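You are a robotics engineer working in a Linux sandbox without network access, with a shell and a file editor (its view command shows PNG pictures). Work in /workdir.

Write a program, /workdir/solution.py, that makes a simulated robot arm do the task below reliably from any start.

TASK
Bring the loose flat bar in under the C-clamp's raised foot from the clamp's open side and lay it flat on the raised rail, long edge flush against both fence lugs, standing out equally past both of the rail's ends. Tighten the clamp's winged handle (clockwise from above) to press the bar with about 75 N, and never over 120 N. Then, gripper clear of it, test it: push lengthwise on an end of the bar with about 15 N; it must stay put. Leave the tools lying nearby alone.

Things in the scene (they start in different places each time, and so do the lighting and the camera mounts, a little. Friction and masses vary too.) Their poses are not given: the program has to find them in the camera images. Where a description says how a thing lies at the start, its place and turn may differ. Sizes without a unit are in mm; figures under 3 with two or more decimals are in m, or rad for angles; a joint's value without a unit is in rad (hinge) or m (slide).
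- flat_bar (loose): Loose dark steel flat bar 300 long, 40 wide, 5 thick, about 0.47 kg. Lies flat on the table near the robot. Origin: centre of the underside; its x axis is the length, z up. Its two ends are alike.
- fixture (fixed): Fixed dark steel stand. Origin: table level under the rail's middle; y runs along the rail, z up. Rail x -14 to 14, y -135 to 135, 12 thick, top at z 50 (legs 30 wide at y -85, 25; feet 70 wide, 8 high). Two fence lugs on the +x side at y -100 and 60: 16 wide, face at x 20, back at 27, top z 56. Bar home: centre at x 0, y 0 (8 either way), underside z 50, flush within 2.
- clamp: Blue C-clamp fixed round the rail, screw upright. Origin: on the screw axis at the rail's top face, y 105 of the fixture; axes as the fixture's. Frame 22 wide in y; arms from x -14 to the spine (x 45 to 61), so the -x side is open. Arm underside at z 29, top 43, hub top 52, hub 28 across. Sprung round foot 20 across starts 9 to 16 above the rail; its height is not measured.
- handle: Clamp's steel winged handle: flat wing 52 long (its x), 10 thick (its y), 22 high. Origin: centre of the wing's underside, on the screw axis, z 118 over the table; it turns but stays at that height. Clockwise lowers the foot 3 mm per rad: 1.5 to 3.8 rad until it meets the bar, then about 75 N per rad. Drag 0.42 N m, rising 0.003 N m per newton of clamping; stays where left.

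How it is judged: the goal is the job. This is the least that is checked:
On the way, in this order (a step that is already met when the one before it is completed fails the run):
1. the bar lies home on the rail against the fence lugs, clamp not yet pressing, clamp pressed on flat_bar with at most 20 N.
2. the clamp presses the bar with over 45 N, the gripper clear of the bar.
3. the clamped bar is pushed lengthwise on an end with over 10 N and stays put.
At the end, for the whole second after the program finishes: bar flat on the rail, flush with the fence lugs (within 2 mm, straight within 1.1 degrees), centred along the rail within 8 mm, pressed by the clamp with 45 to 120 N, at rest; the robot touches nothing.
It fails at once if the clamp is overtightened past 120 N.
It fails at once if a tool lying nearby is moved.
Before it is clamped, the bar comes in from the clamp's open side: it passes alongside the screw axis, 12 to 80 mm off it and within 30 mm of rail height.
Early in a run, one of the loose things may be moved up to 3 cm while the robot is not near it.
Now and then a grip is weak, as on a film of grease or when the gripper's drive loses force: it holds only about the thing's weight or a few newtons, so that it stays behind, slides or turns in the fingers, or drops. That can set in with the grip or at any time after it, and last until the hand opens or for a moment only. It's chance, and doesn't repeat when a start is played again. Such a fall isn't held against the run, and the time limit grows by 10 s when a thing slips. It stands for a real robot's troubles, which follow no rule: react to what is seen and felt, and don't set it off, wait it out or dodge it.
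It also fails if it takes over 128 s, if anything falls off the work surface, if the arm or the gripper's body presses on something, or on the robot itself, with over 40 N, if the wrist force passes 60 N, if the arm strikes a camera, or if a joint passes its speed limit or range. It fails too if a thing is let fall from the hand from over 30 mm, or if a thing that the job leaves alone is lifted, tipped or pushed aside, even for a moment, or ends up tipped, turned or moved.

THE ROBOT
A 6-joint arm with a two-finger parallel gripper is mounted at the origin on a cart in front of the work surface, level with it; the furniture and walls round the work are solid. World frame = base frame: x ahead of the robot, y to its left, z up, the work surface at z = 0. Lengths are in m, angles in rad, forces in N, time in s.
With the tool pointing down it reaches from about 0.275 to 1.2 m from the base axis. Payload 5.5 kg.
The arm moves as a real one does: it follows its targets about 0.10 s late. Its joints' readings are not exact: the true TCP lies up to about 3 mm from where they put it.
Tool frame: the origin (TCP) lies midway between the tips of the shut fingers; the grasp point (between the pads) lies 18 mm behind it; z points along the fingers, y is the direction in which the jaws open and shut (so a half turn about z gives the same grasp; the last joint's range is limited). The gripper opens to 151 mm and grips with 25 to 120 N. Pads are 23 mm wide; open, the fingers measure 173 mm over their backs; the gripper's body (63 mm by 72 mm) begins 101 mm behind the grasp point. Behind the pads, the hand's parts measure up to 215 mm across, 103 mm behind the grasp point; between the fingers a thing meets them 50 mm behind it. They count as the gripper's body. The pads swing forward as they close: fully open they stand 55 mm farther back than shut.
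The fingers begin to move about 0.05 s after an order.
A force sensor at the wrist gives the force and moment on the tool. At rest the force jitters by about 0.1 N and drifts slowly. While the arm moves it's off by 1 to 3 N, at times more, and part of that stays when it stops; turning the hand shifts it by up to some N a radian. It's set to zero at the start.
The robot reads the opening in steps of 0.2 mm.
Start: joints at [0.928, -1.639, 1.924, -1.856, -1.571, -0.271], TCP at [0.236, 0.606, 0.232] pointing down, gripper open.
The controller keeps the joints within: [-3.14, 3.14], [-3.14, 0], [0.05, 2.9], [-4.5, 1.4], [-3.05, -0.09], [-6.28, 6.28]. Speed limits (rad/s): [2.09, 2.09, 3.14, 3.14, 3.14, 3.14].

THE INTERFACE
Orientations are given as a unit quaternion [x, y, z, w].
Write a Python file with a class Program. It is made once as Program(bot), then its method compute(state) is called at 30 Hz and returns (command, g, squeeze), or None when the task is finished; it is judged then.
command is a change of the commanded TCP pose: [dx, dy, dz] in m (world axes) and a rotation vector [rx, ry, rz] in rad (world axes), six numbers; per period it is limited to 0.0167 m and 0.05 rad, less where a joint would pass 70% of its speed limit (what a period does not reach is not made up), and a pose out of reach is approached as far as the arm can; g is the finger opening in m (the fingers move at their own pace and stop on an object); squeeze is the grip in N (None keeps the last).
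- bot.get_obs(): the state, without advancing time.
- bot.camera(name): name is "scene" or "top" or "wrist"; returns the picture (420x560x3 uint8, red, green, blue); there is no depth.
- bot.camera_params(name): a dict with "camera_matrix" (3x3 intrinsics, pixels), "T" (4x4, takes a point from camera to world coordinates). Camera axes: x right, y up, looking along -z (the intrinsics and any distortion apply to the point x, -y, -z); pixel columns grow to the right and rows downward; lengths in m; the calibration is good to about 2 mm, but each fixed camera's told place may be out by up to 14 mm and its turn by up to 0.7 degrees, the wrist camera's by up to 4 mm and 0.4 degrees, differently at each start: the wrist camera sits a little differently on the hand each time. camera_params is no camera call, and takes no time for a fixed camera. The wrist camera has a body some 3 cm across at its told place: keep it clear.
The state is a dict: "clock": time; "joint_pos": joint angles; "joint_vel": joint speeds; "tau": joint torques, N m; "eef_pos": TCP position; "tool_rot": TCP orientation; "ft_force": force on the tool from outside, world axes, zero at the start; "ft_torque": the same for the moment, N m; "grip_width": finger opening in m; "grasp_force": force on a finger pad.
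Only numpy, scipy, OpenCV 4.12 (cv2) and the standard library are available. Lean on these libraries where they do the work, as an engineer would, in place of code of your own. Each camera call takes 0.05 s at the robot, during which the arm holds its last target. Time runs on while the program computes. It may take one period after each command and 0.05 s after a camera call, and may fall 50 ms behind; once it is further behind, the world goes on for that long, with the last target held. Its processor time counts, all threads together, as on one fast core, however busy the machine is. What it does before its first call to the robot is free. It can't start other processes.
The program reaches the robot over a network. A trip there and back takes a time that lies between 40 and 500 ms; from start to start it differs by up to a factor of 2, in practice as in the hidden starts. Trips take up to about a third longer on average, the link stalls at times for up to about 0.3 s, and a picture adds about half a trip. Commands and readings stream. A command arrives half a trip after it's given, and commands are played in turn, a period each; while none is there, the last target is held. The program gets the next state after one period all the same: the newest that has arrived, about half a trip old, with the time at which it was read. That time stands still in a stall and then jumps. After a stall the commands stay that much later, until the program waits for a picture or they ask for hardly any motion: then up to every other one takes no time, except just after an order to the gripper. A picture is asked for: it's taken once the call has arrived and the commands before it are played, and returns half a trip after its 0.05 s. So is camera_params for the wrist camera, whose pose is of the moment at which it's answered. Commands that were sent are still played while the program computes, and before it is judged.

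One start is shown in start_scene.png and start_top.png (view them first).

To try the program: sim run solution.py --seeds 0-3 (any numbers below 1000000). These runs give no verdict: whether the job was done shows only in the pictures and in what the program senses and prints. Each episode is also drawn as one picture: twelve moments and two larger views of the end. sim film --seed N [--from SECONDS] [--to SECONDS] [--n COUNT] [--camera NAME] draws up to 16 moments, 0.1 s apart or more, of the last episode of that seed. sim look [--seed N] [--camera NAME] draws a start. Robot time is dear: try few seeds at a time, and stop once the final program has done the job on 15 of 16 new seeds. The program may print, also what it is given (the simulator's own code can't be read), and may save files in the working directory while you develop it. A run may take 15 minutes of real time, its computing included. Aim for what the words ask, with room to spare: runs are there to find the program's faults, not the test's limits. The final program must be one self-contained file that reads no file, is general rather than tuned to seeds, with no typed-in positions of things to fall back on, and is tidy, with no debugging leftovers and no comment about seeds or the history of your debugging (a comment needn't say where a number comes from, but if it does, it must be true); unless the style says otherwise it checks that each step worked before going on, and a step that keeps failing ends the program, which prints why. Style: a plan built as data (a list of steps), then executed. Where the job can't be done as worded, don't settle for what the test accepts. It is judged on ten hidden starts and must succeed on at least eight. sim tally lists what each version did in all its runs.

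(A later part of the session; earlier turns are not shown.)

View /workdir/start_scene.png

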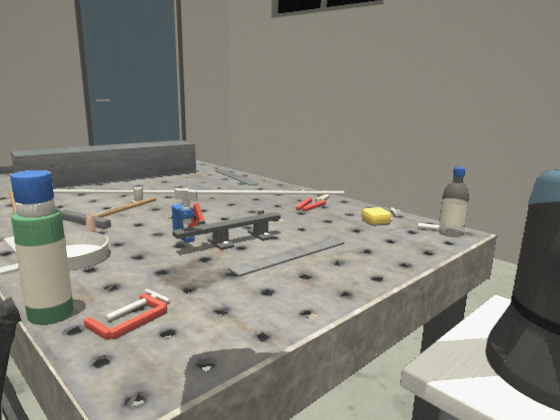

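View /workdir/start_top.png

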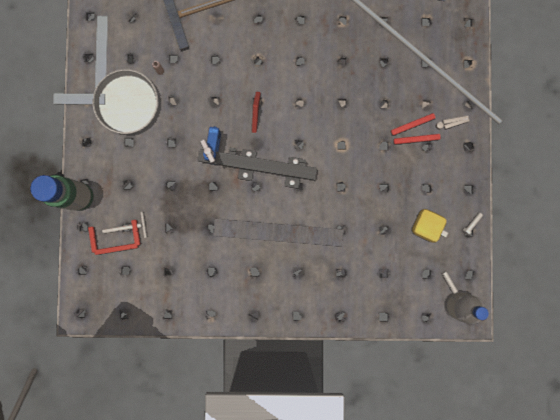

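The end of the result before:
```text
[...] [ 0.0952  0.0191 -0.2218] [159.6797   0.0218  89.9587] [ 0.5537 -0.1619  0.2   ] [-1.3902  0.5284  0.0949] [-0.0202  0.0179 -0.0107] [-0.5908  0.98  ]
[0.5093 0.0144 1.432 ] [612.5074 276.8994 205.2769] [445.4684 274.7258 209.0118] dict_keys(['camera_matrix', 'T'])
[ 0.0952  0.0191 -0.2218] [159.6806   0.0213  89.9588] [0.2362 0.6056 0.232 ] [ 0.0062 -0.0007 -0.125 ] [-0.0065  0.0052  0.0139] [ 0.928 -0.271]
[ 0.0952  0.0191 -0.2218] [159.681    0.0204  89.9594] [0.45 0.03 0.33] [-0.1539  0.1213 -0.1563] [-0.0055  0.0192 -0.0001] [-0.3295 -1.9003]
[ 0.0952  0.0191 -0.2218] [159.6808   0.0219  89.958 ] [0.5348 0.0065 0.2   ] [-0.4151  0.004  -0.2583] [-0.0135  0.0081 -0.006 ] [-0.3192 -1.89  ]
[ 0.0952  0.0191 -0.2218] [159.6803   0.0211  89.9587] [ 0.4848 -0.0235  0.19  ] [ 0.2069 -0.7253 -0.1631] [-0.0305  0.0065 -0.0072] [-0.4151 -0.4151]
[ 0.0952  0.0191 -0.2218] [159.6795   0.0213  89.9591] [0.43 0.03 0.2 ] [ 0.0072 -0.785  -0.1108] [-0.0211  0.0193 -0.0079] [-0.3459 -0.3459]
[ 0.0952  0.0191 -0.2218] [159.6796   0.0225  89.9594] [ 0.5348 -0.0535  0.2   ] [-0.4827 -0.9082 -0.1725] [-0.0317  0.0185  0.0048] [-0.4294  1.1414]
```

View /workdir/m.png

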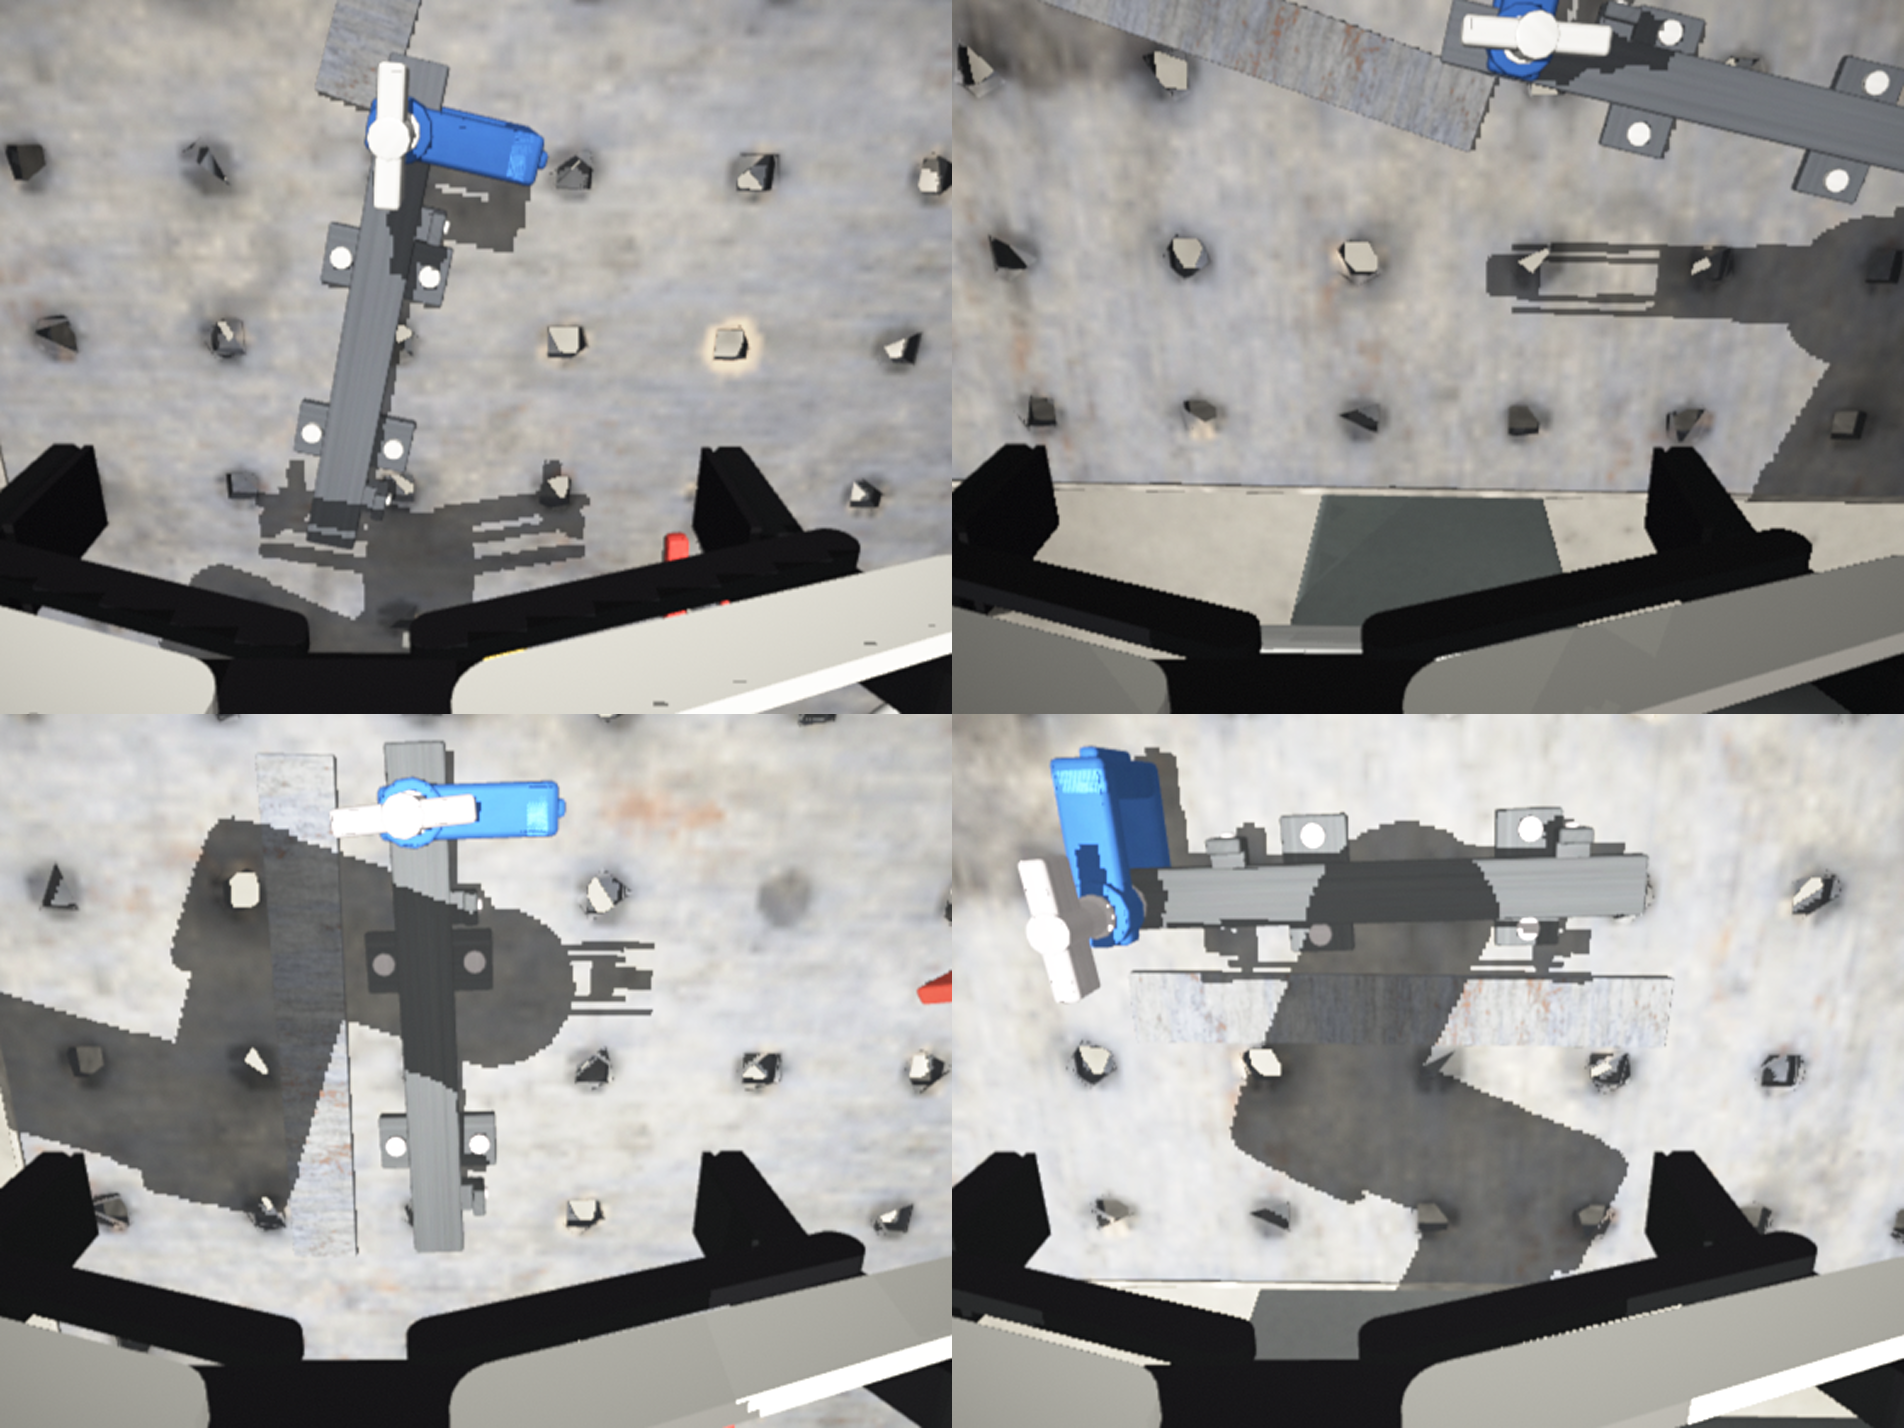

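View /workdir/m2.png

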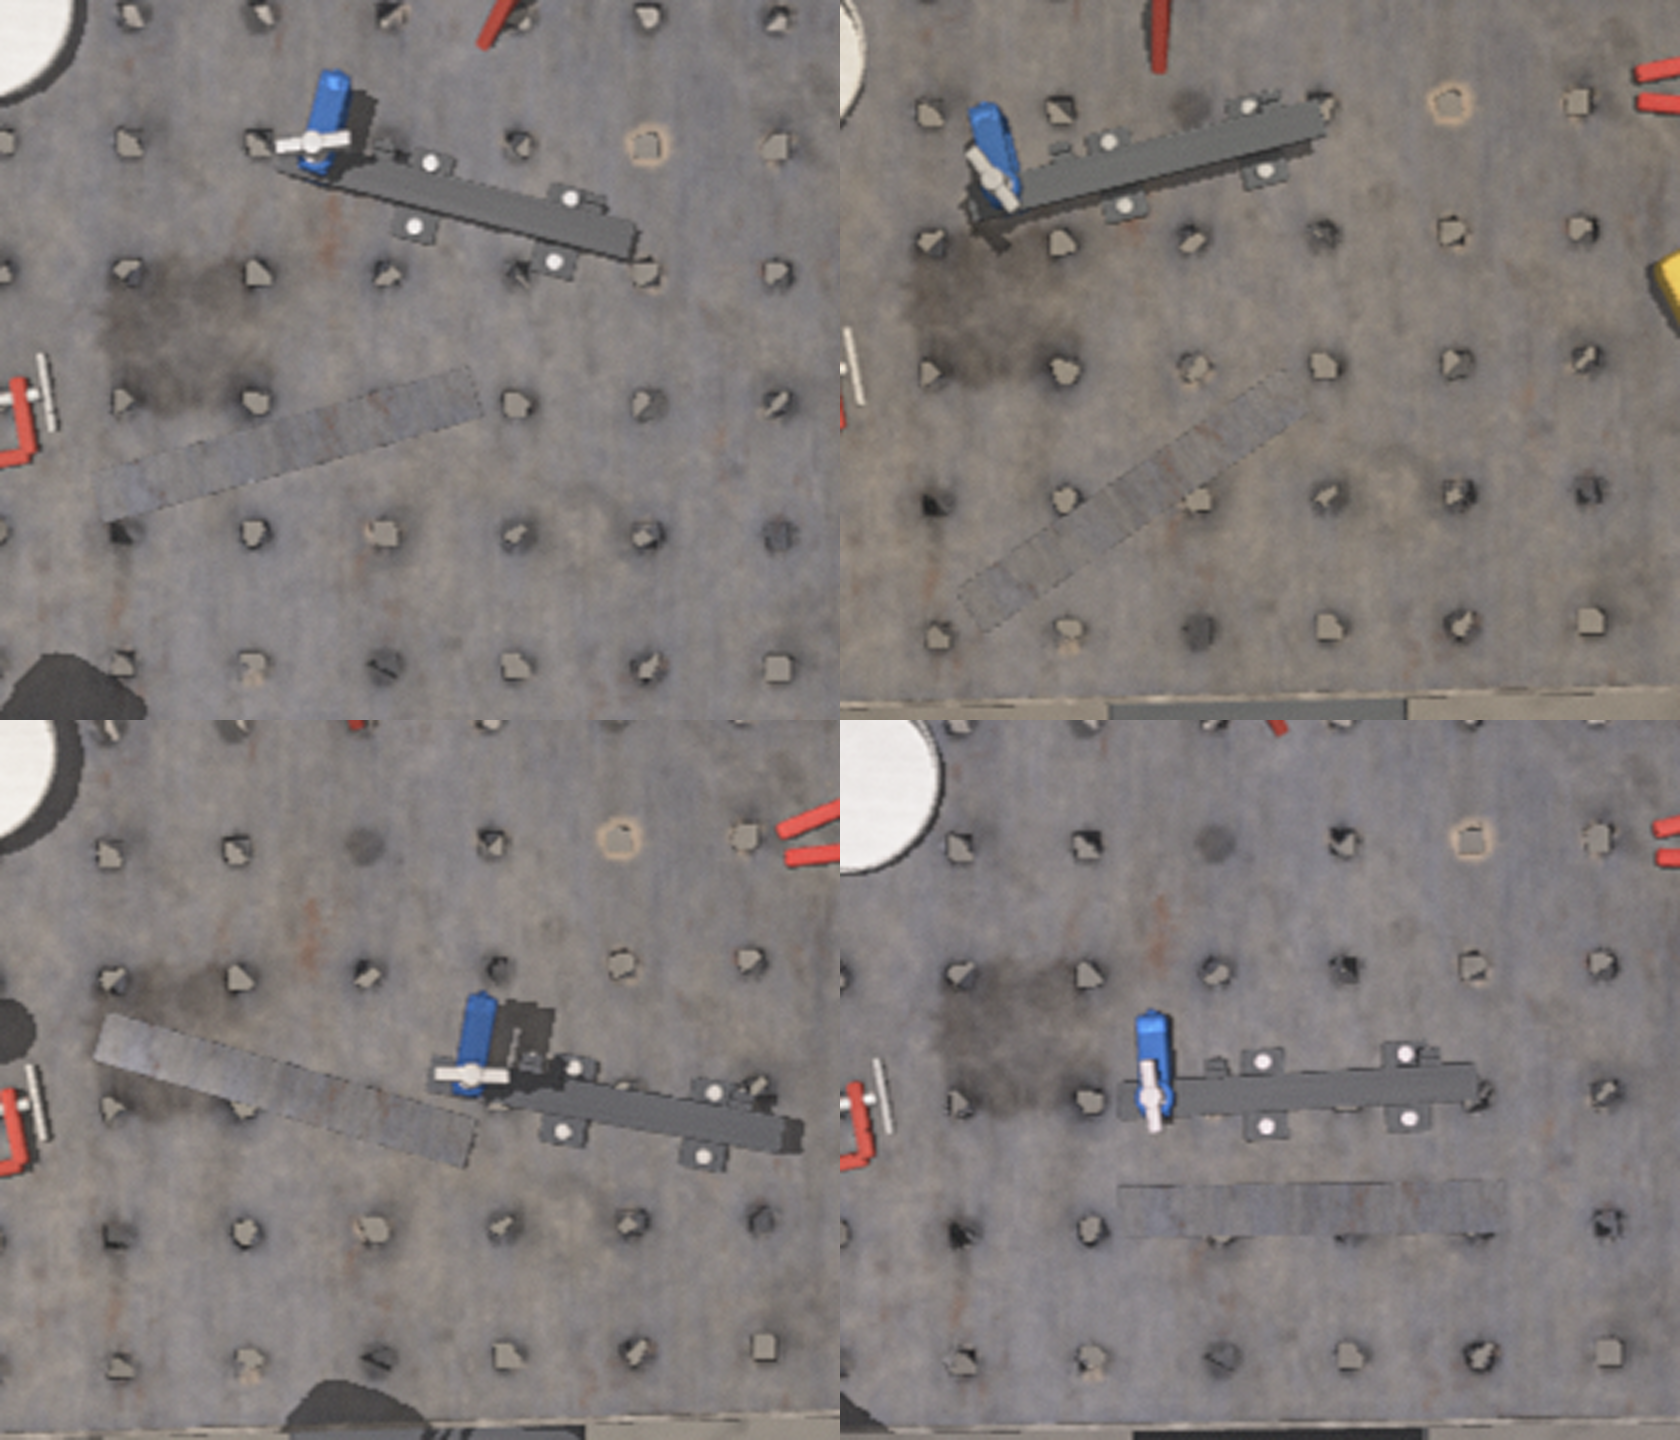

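```bash
cd /workdir; for s in $(seq 10 33); do f=$(sim look --seed $s --camera top | awk '{print $2}'); cp $f d/top_$s.png; done
cat > vis.py <<'E'
import cv2
import numpy as np
from scipy.optimize import least_squares
from scipy.spatial.transform import Rotation

BAR_L, BAR_W, BAR_T = 0.300, 0.040, 0.005
RAIL_TOP = 0.050
SCREW = np.array([0.0, 0.105])
BOLTS = np.array([[x, y] for y in (-0.085, 0.025) for x in (-0.025, 0.025)])
BOLT_TOP, BOLT_R = 0.012, 0.0055
WING_L, WING_T, WING_TOP = 0.052, 0.010, 0.140


def rot2(a):
    return np.array([[np.cos(a), -np.sin(a)], [np.sin(a), np.cos(a)]])


def wrap(a, period=2 * np.pi):
    return (a + period / 2) % period - period / 2


def to_world(pose, xy):
    """Points in the frame of a planar pose (x, y, yaw) -> world."""
    return np.asarray(xy) @ rot2(pose[2]).T + pose[:2]


def to_local(pose, xy):
    return (np.asarray(xy) - pose[:2]) @ rot2(pose[2])


def projection(K, T):
    return K @ np.diag([1.0, -1.0, -1.0]) @ np.linalg.inv(T)[:3]


def project(P, xyz):
    h = np.atleast_2d(xyz) @ P[:, :3].T + P[:, 3]
    return h[:, :2] / h[:, 2:]


class View:
    """A picture with its camera, which can be resampled on horizontal planes."""

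    def __init__(self, rgb, K, T, free=None):
        self.rgb, self.P = rgb, projection(K, T)
        self.log = np.log(cv2.cvtColor(rgb, cv2.COLOR_RGB2GRAY).astype(np.float32) + 10)
        self.free = np.ones(self.log.shape, np.float32) if free is None else free

    def patch(self, layer, pose, z, half, res):
        """The layer on the plane z around a pose; columns run along the pose's x, rows along its y."""
        n = np.round(np.asarray(half) / res).astype(int)
        A = np.zeros((4, 3))
        A[:2, :2] = rot2(pose[2]) * res
        A[:, 2] = *to_world(pose, -n * res), z, 1
        return cv2.warpPerspective(layer, self.P @ A, tuple(2 * n + 1), flags=cv2.INTER_LINEAR | cv2.WARP_INVERSE_MAP)


def peak(score, res):
    """Best value of a centred score map and its offset from the middle, refined between the samples."""
    _, best, _, (c, r) = cv2.minMaxLoc(score)
    at = np.array([c, r], float)
    for k, line in enumerate((score[r], score[:, c])):
        i = int(at[k])
        if 0 < i < len(line) - 1:
            a, b, d = line[i - 1:i + 2]
            at[k] += 0.5 * (a - d) / min(a - 2 * b + d, -1e-9)
    return best, (at - (np.array(score.shape[::-1]) - 1) / 2) * res


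def grid(half, res):
    n = np.round(np.asarray(half) / res).astype(int)
    return np.meshgrid(np.arange(-n[0], n[0] + 1) * res, np.arange(-n[1], n[1] + 1) * res)


def bolt_map(view, pose, half, res):
    """How much each place looks like a bright bolt head on a dark foot."""
    r = np.hypot(*grid((0.009, 0.009), res))
    disc = np.clip((BOLT_R - r) / max(res, 0.0015) + 0.5, 0, 1).astype(np.float32)
    image = view.patch(view.log, pose, BOLT_TOP, np.add(half, 0.009), res)
    return cv2.matchTemplate(image, disc, cv2.TM_CCOEFF_NORMED)


def find_fixture(view):
    """Rough fixture pose from above: the bolt pattern that puts the clamp's arm on a blue patch."""
    hsv = cv2.cvtColor(view.rgb, cv2.COLOR_RGB2HSV)
    blue = cv2.inRange(hsv, (98, 110, 40), (122, 255, 255)).astype(np.float32) / 255
    area, half, res = np.array([0.7, 0.0, 0.0]), (0.45, 0.5), 0.002
    bolts = bolt_map(view, area, half, res)
    arm = cv2.blur(view.patch(blue, area, 0.093, half, res), (7, 7))
    rows, cols = np.nonzero(arm > 0.7)
    if not len(rows):
        return None
    middle = (np.array(arm.shape[::-1]) - 1) / 2
    on_arm = np.c_[cols, rows]
    best = (0, None)
    for yaw in np.radians(np.arange(-180, 180, 1.5)):
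        origin = on_arm - rot2(yaw) @ (0.04, SCREW[1]) / res
        at = np.round(origin[:, None] + BOLTS @ rot2(yaw).T / res).astype(int)
        score = bolts[at[..., 1].clip(0, arm.shape[0] - 1), at[..., 0].clip(0, arm.shape[1] - 1)].mean(1)
        if score.max() > best[0]:
            best = score.max(), np.r_[area[:2] + (origin[score.argmax()] - middle) * res, yaw]
    return best
E
cat > t1.py <<'E'
from vis import *
import pickle,glob,time
c=pickle.load(open('d/p1_0.pkl','rb'))[0][0][2]
out=[]
for s in range(10,34):
    im=cv2.imread(f'd/top_{s}.png'); v=View(im[...,::-1].copy(),c['camera_matrix'],c['T'])
    t=time.time(); sc,f=find_fixture(v); print(s,round(sc,2),f.round(3),round(time.time()-t,2))
    im=cv2.resize(im,None,fx=1.4,fy=1.4)
    for p in project(v.P,np.c_[to_world(f,BOLTS),[.012]*4]): cv2.circle(im,tuple((p*1.4).round().astype(int)),6,(0,255,0),1)
    out.append(im[110:470,180:580])
cv2.imwrite('m.png',np.vstack([np.hstack(out[i:i+5]) for i in range(0,20,5)]))
E
python3 t1.py
```

View /workdir/m.png

```text
10 0.78 [ 0.641  0.035 -0.131] 0.08
11 0.85 [ 0.54   0.083 -0.262] 0.08
12 0.86 [ 0.524  0.202 -0.183] 0.08
13 0.89 [ 0.697  0.12  -0.105] 0.07
14 0.79 [0.711 0.111 0.209] 0.08
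15 0.89 [ 0.601  0.131 -0.236] 0.07
16 0.88 [ 0.722 -0.024 -0.079] 0.08
17 0.83 [ 0.649  0.045 -0.052] 0.07
18 0.86 [ 0.665  0.052 -0.209] 0.08
19 0.85 [ 0.649  0.08  -0.209] 0.07
20 0.79 [0.663 0.018 0.026] 0.07
21 0.85 [ 0.639  0.106 -0.209] 0.06
22 0.84 [ 0.688 -0.022  0.079] 0.07
23 0.81 [ 0.699  0.117 -0.236] 0.07
24 0.82 [ 0.703  0.044 -0.026] 0.1
25 0.87 [ 0.663 -0.026 -0.105] 0.07
26 0.85 [ 0.667 -0.079  0.105] 0.07
27 0.8 [ 0.637  0.096 -0.105] 0.07
28 0.85 [ 0.685  0.026 -0.209] 0.07
29 0.86 [ 0.659 -0.095 -0.131] 0.08
30 0.84 [ 0.601 -0.058  0.026] 0.08
31 0.83 [ 0.691 -0.128 -0.026] 0.06
32 0.85 [ 0.644 -0.07  -0.079] 0.07
33 0.79 [ 0.695 -0.044 -0.105] 0.1
```

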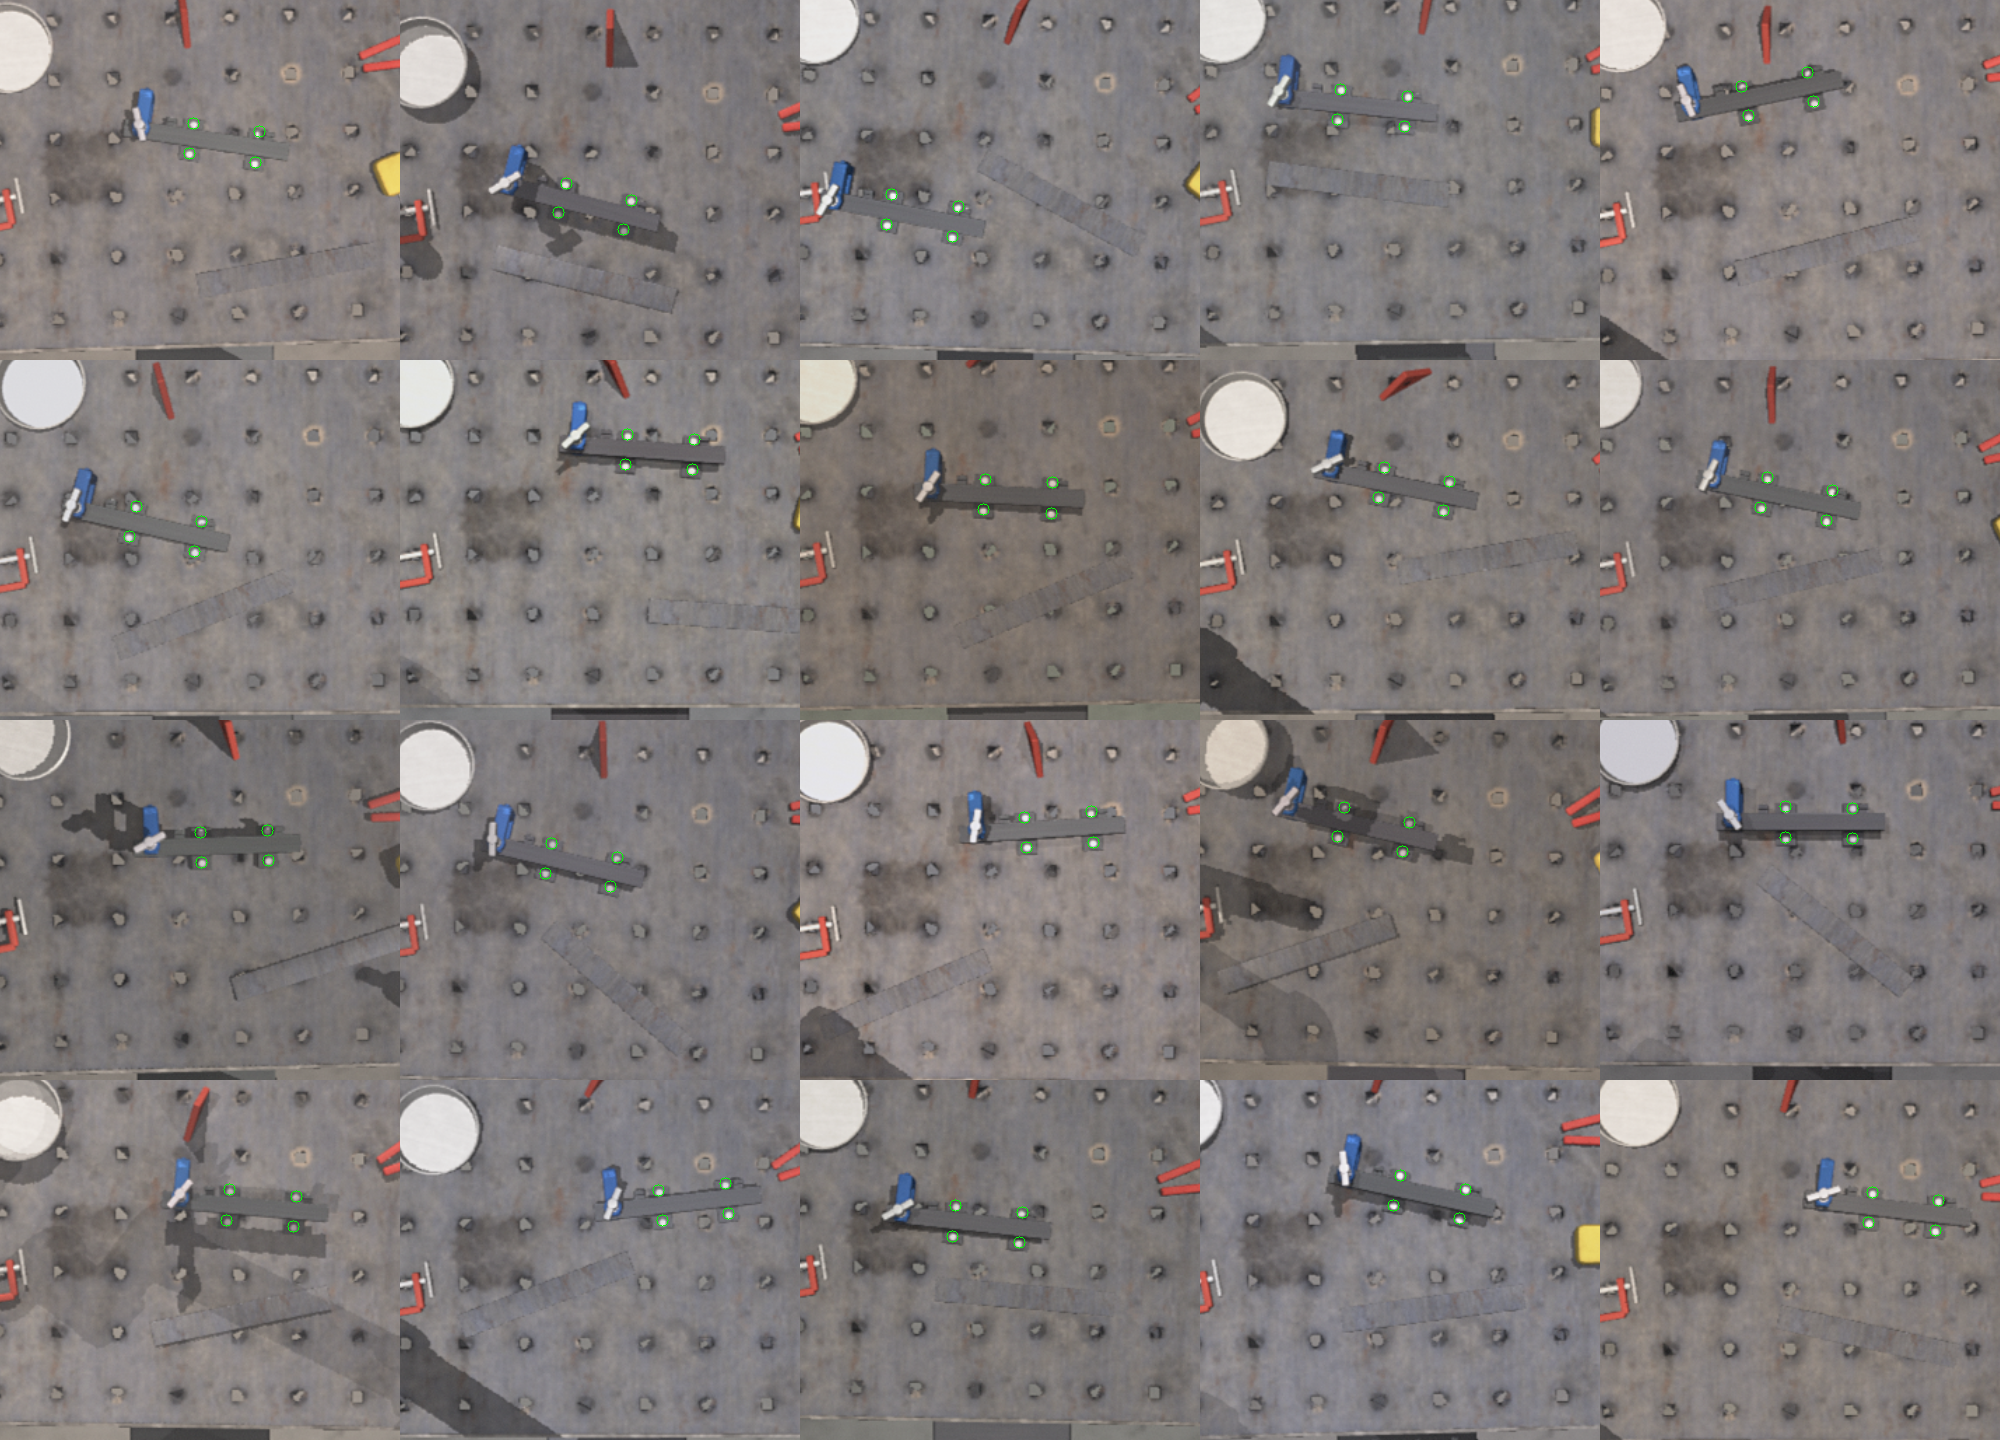

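```bash
cd /workdir; cat >> vis.py <<'E'


def bar_map(view, pose, z, half, res):
    """How much each place looks like the middle of the bar lying along the pose's x.

    The bar is as grey as the table; it shows by its grain, which runs across it, and by its thin outline.
    """
    reach = np.add(half, (BAR_L / 2 + 0.03, BAR_W / 2 + 0.02))
    image = view.patch(view.log, pose, z, reach, res)
    free = view.patch(view.free, pose, z, reach, res) > 0.99
    along, across = (np.abs(cv2.sepFilter2D(image, -1, *k)) for k in ((RIDGE, SMOOTH), (SMOOTH, RIDGE)))
    grain = (along - across) / (along + across + 0.02) * free

    def mean(length, width, dx=0.0, dy=0.0):
        size = [2 * round(s / res / 2 - 0.5) + 1 for s in (length, width)]
        n = np.round(np.asarray(half) / res).astype(int)
        c, r = np.array(grain.shape[::-1]) // 2 + np.round(np.array([dx, dy]) / res).astype(int)
        return cv2.blur(grain, size)[r - n[1]:r + n[1] + 1, c - n[0]:c + n[0] + 1]

    inside = mean(BAR_L + 2 * res, BAR_W - 3 * res)
    sides = [-mean(BAR_L, 2.9 * res, dy=s * BAR_W / 2) for s in (-1, 1)]
    ends = sum(mean(2.9 * res, BAR_W - 3 * res, dx=s * BAR_L / 2) for s in (-1, 1)) / 2
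    return inside + 0.3 * np.minimum(*sides) + 0.2 * (sides[0] + sides[1]) + 0.1 * ends

RIDGE, SMOOTH = np.float32([-1, 2, -1]), np.float32([0.25, 0.5, 0.25])

def find_bar(view, centre, z, half, yaws, res):
    """Best (score, pose) of the bar within `half` of `centre` for each of the given turns, best first."""
    found = []
    for yaw in yaws:
        pose = np.r_[centre, yaw]
        score, at = peak(bar_map(view, pose, z, half, res), res)
        found.append((score, np.r_[to_world(pose, at), yaw]))
    return sorted(found, key=lambda f: -f[0])
E
cat > t2.py <<'E'
from vis import *
import pickle,glob,time
c=pickle.load(open('d/p1_0.pkl','rb'))[0][0][2]
out=[]
box=np.array([[-1,-1],[-1,1],[1,1],[1,-1]])*[.155,.025]
for s in range(10,34):
    im=cv2.imread(f'd/top_{s}.png'); v=View(im[...,::-1].copy(),c['camera_matrix'],c['T'])
    t=time.time(); F=find_bar(v,(0.55,0.03),0.005,(.25,.25),np.radians(np.arange(0,180,1.5)),0.0023); sc,f=F[0]
    o=[a for a in F if np.linalg.norm(a[1][:2]-f[:2])>.05 or abs(wrap(a[1][2]-f[2],np.pi))>.2][0]
    print(s,round(sc,2),f.round(3),round(o[0],2),o[1].round(2),round(time.time()-t,2))
    im=cv2.resize(im,None,fx=1.4,fy=1.4)
    cv2.polylines(im,[(project(v.P,np.c_[to_world(f,box),[.005]*4])*1.4).round().astype(np.int32)],True,(0,255,0))
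    out.append(im[170:470,200:600])
cv2.imwrite('m.png',np.vstack([np.hstack(out[i:i+4]) for i in range(0,24,4)]))
E
python3 t2.py
```

View /workdir/m.png

```text
10 0.23 [ 0.428 -0.1    1.728] 0.17 [0.33 0.17 0.  ] 1.1
11 0.28 [0.413 0.067 1.335] 0.15 [0.51 0.28 1.68] 0.64
12 0.28 [ 0.538 -0.055  1.073] 0.17 [0.33 0.17 3.12] 0.75
13 0.28 [0.57  0.116 1.44 ] 0.19 [0.56 0.04 1.49] 0.76
14 0.22 [0.459 0.003 1.833] 0.16 [ 0.47 -0.05  1.86] 0.66
15 0.2 [0.533 0.281 1.728] 0.2 [0.45 0.05 1.94] 0.74
16 0.28 [ 0.449 -0.183  1.518] 0.19 [ 0.45 -0.13  1.54] 0.65
17 0.18 [ 0.476 -0.024  1.99 ] 0.18 [0.55 0.29 1.81] 0.61
18 0.23 [ 0.547 -0.099  1.728] 0.16 [0.54 0.27 1.83] 0.65
19 0.22 [0.51  0.057 1.78 ] 0.18 [0.54 0.29 1.83] 0.8
20 0.27 [ 0.473 -0.15   1.885] 0.15 [0.71 0.15 1.6 ] 0.64
21 0.2 [0.432 0.018 0.864] 0.17 [ 0.3  -0.1   3.06] 0.66
22 0.27 [0.422 0.2   1.963] 0.2 [0.52 0.28 1.7 ] 0.66
23 0.32 [0.489 0.2   1.885] 0.17 [0.51 0.15 1.96] 0.59
24 0.26 [ 0.527 -0.012  0.89 ] 0.17 [0.55 0.28 1.7 ] 0.6
25 0.25 [ 0.486 -0.02   1.78 ] 0.19 [ 0.51 -0.15  1.7 ] 0.54
26 0.22 [0.52  0.133 1.937] 0.17 [0.54 0.29 1.83] 0.71
27 0.26 [0.518 0.023 1.492] 0.16 [0.46 0.03 3.01] 0.69
28 0.27 [ 0.498 -0.011  1.676] 0.19 [ 0.51 -0.09  1.65] 0.56
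29 0.23 [ 0.462 -0.015  1.361] 0.19 [0.52 0.28 1.68] 0.7
30 0.27 [0.46  0.086 1.152] 0.19 [0.55 0.28 1.7 ] 0.71
31 0.21 [ 0.491 -0.035  1.859] 0.2 [ 0.7  -0.18  1.54] 0.62
32 0.28 [0.571 0.048 1.152] 0.16 [0.31 0.17 0.  ] 0.67
33 0.29 [ 0.546 -0.077  1.859] 0.2 [0.51 0.27 1.7 ] 0.72
```

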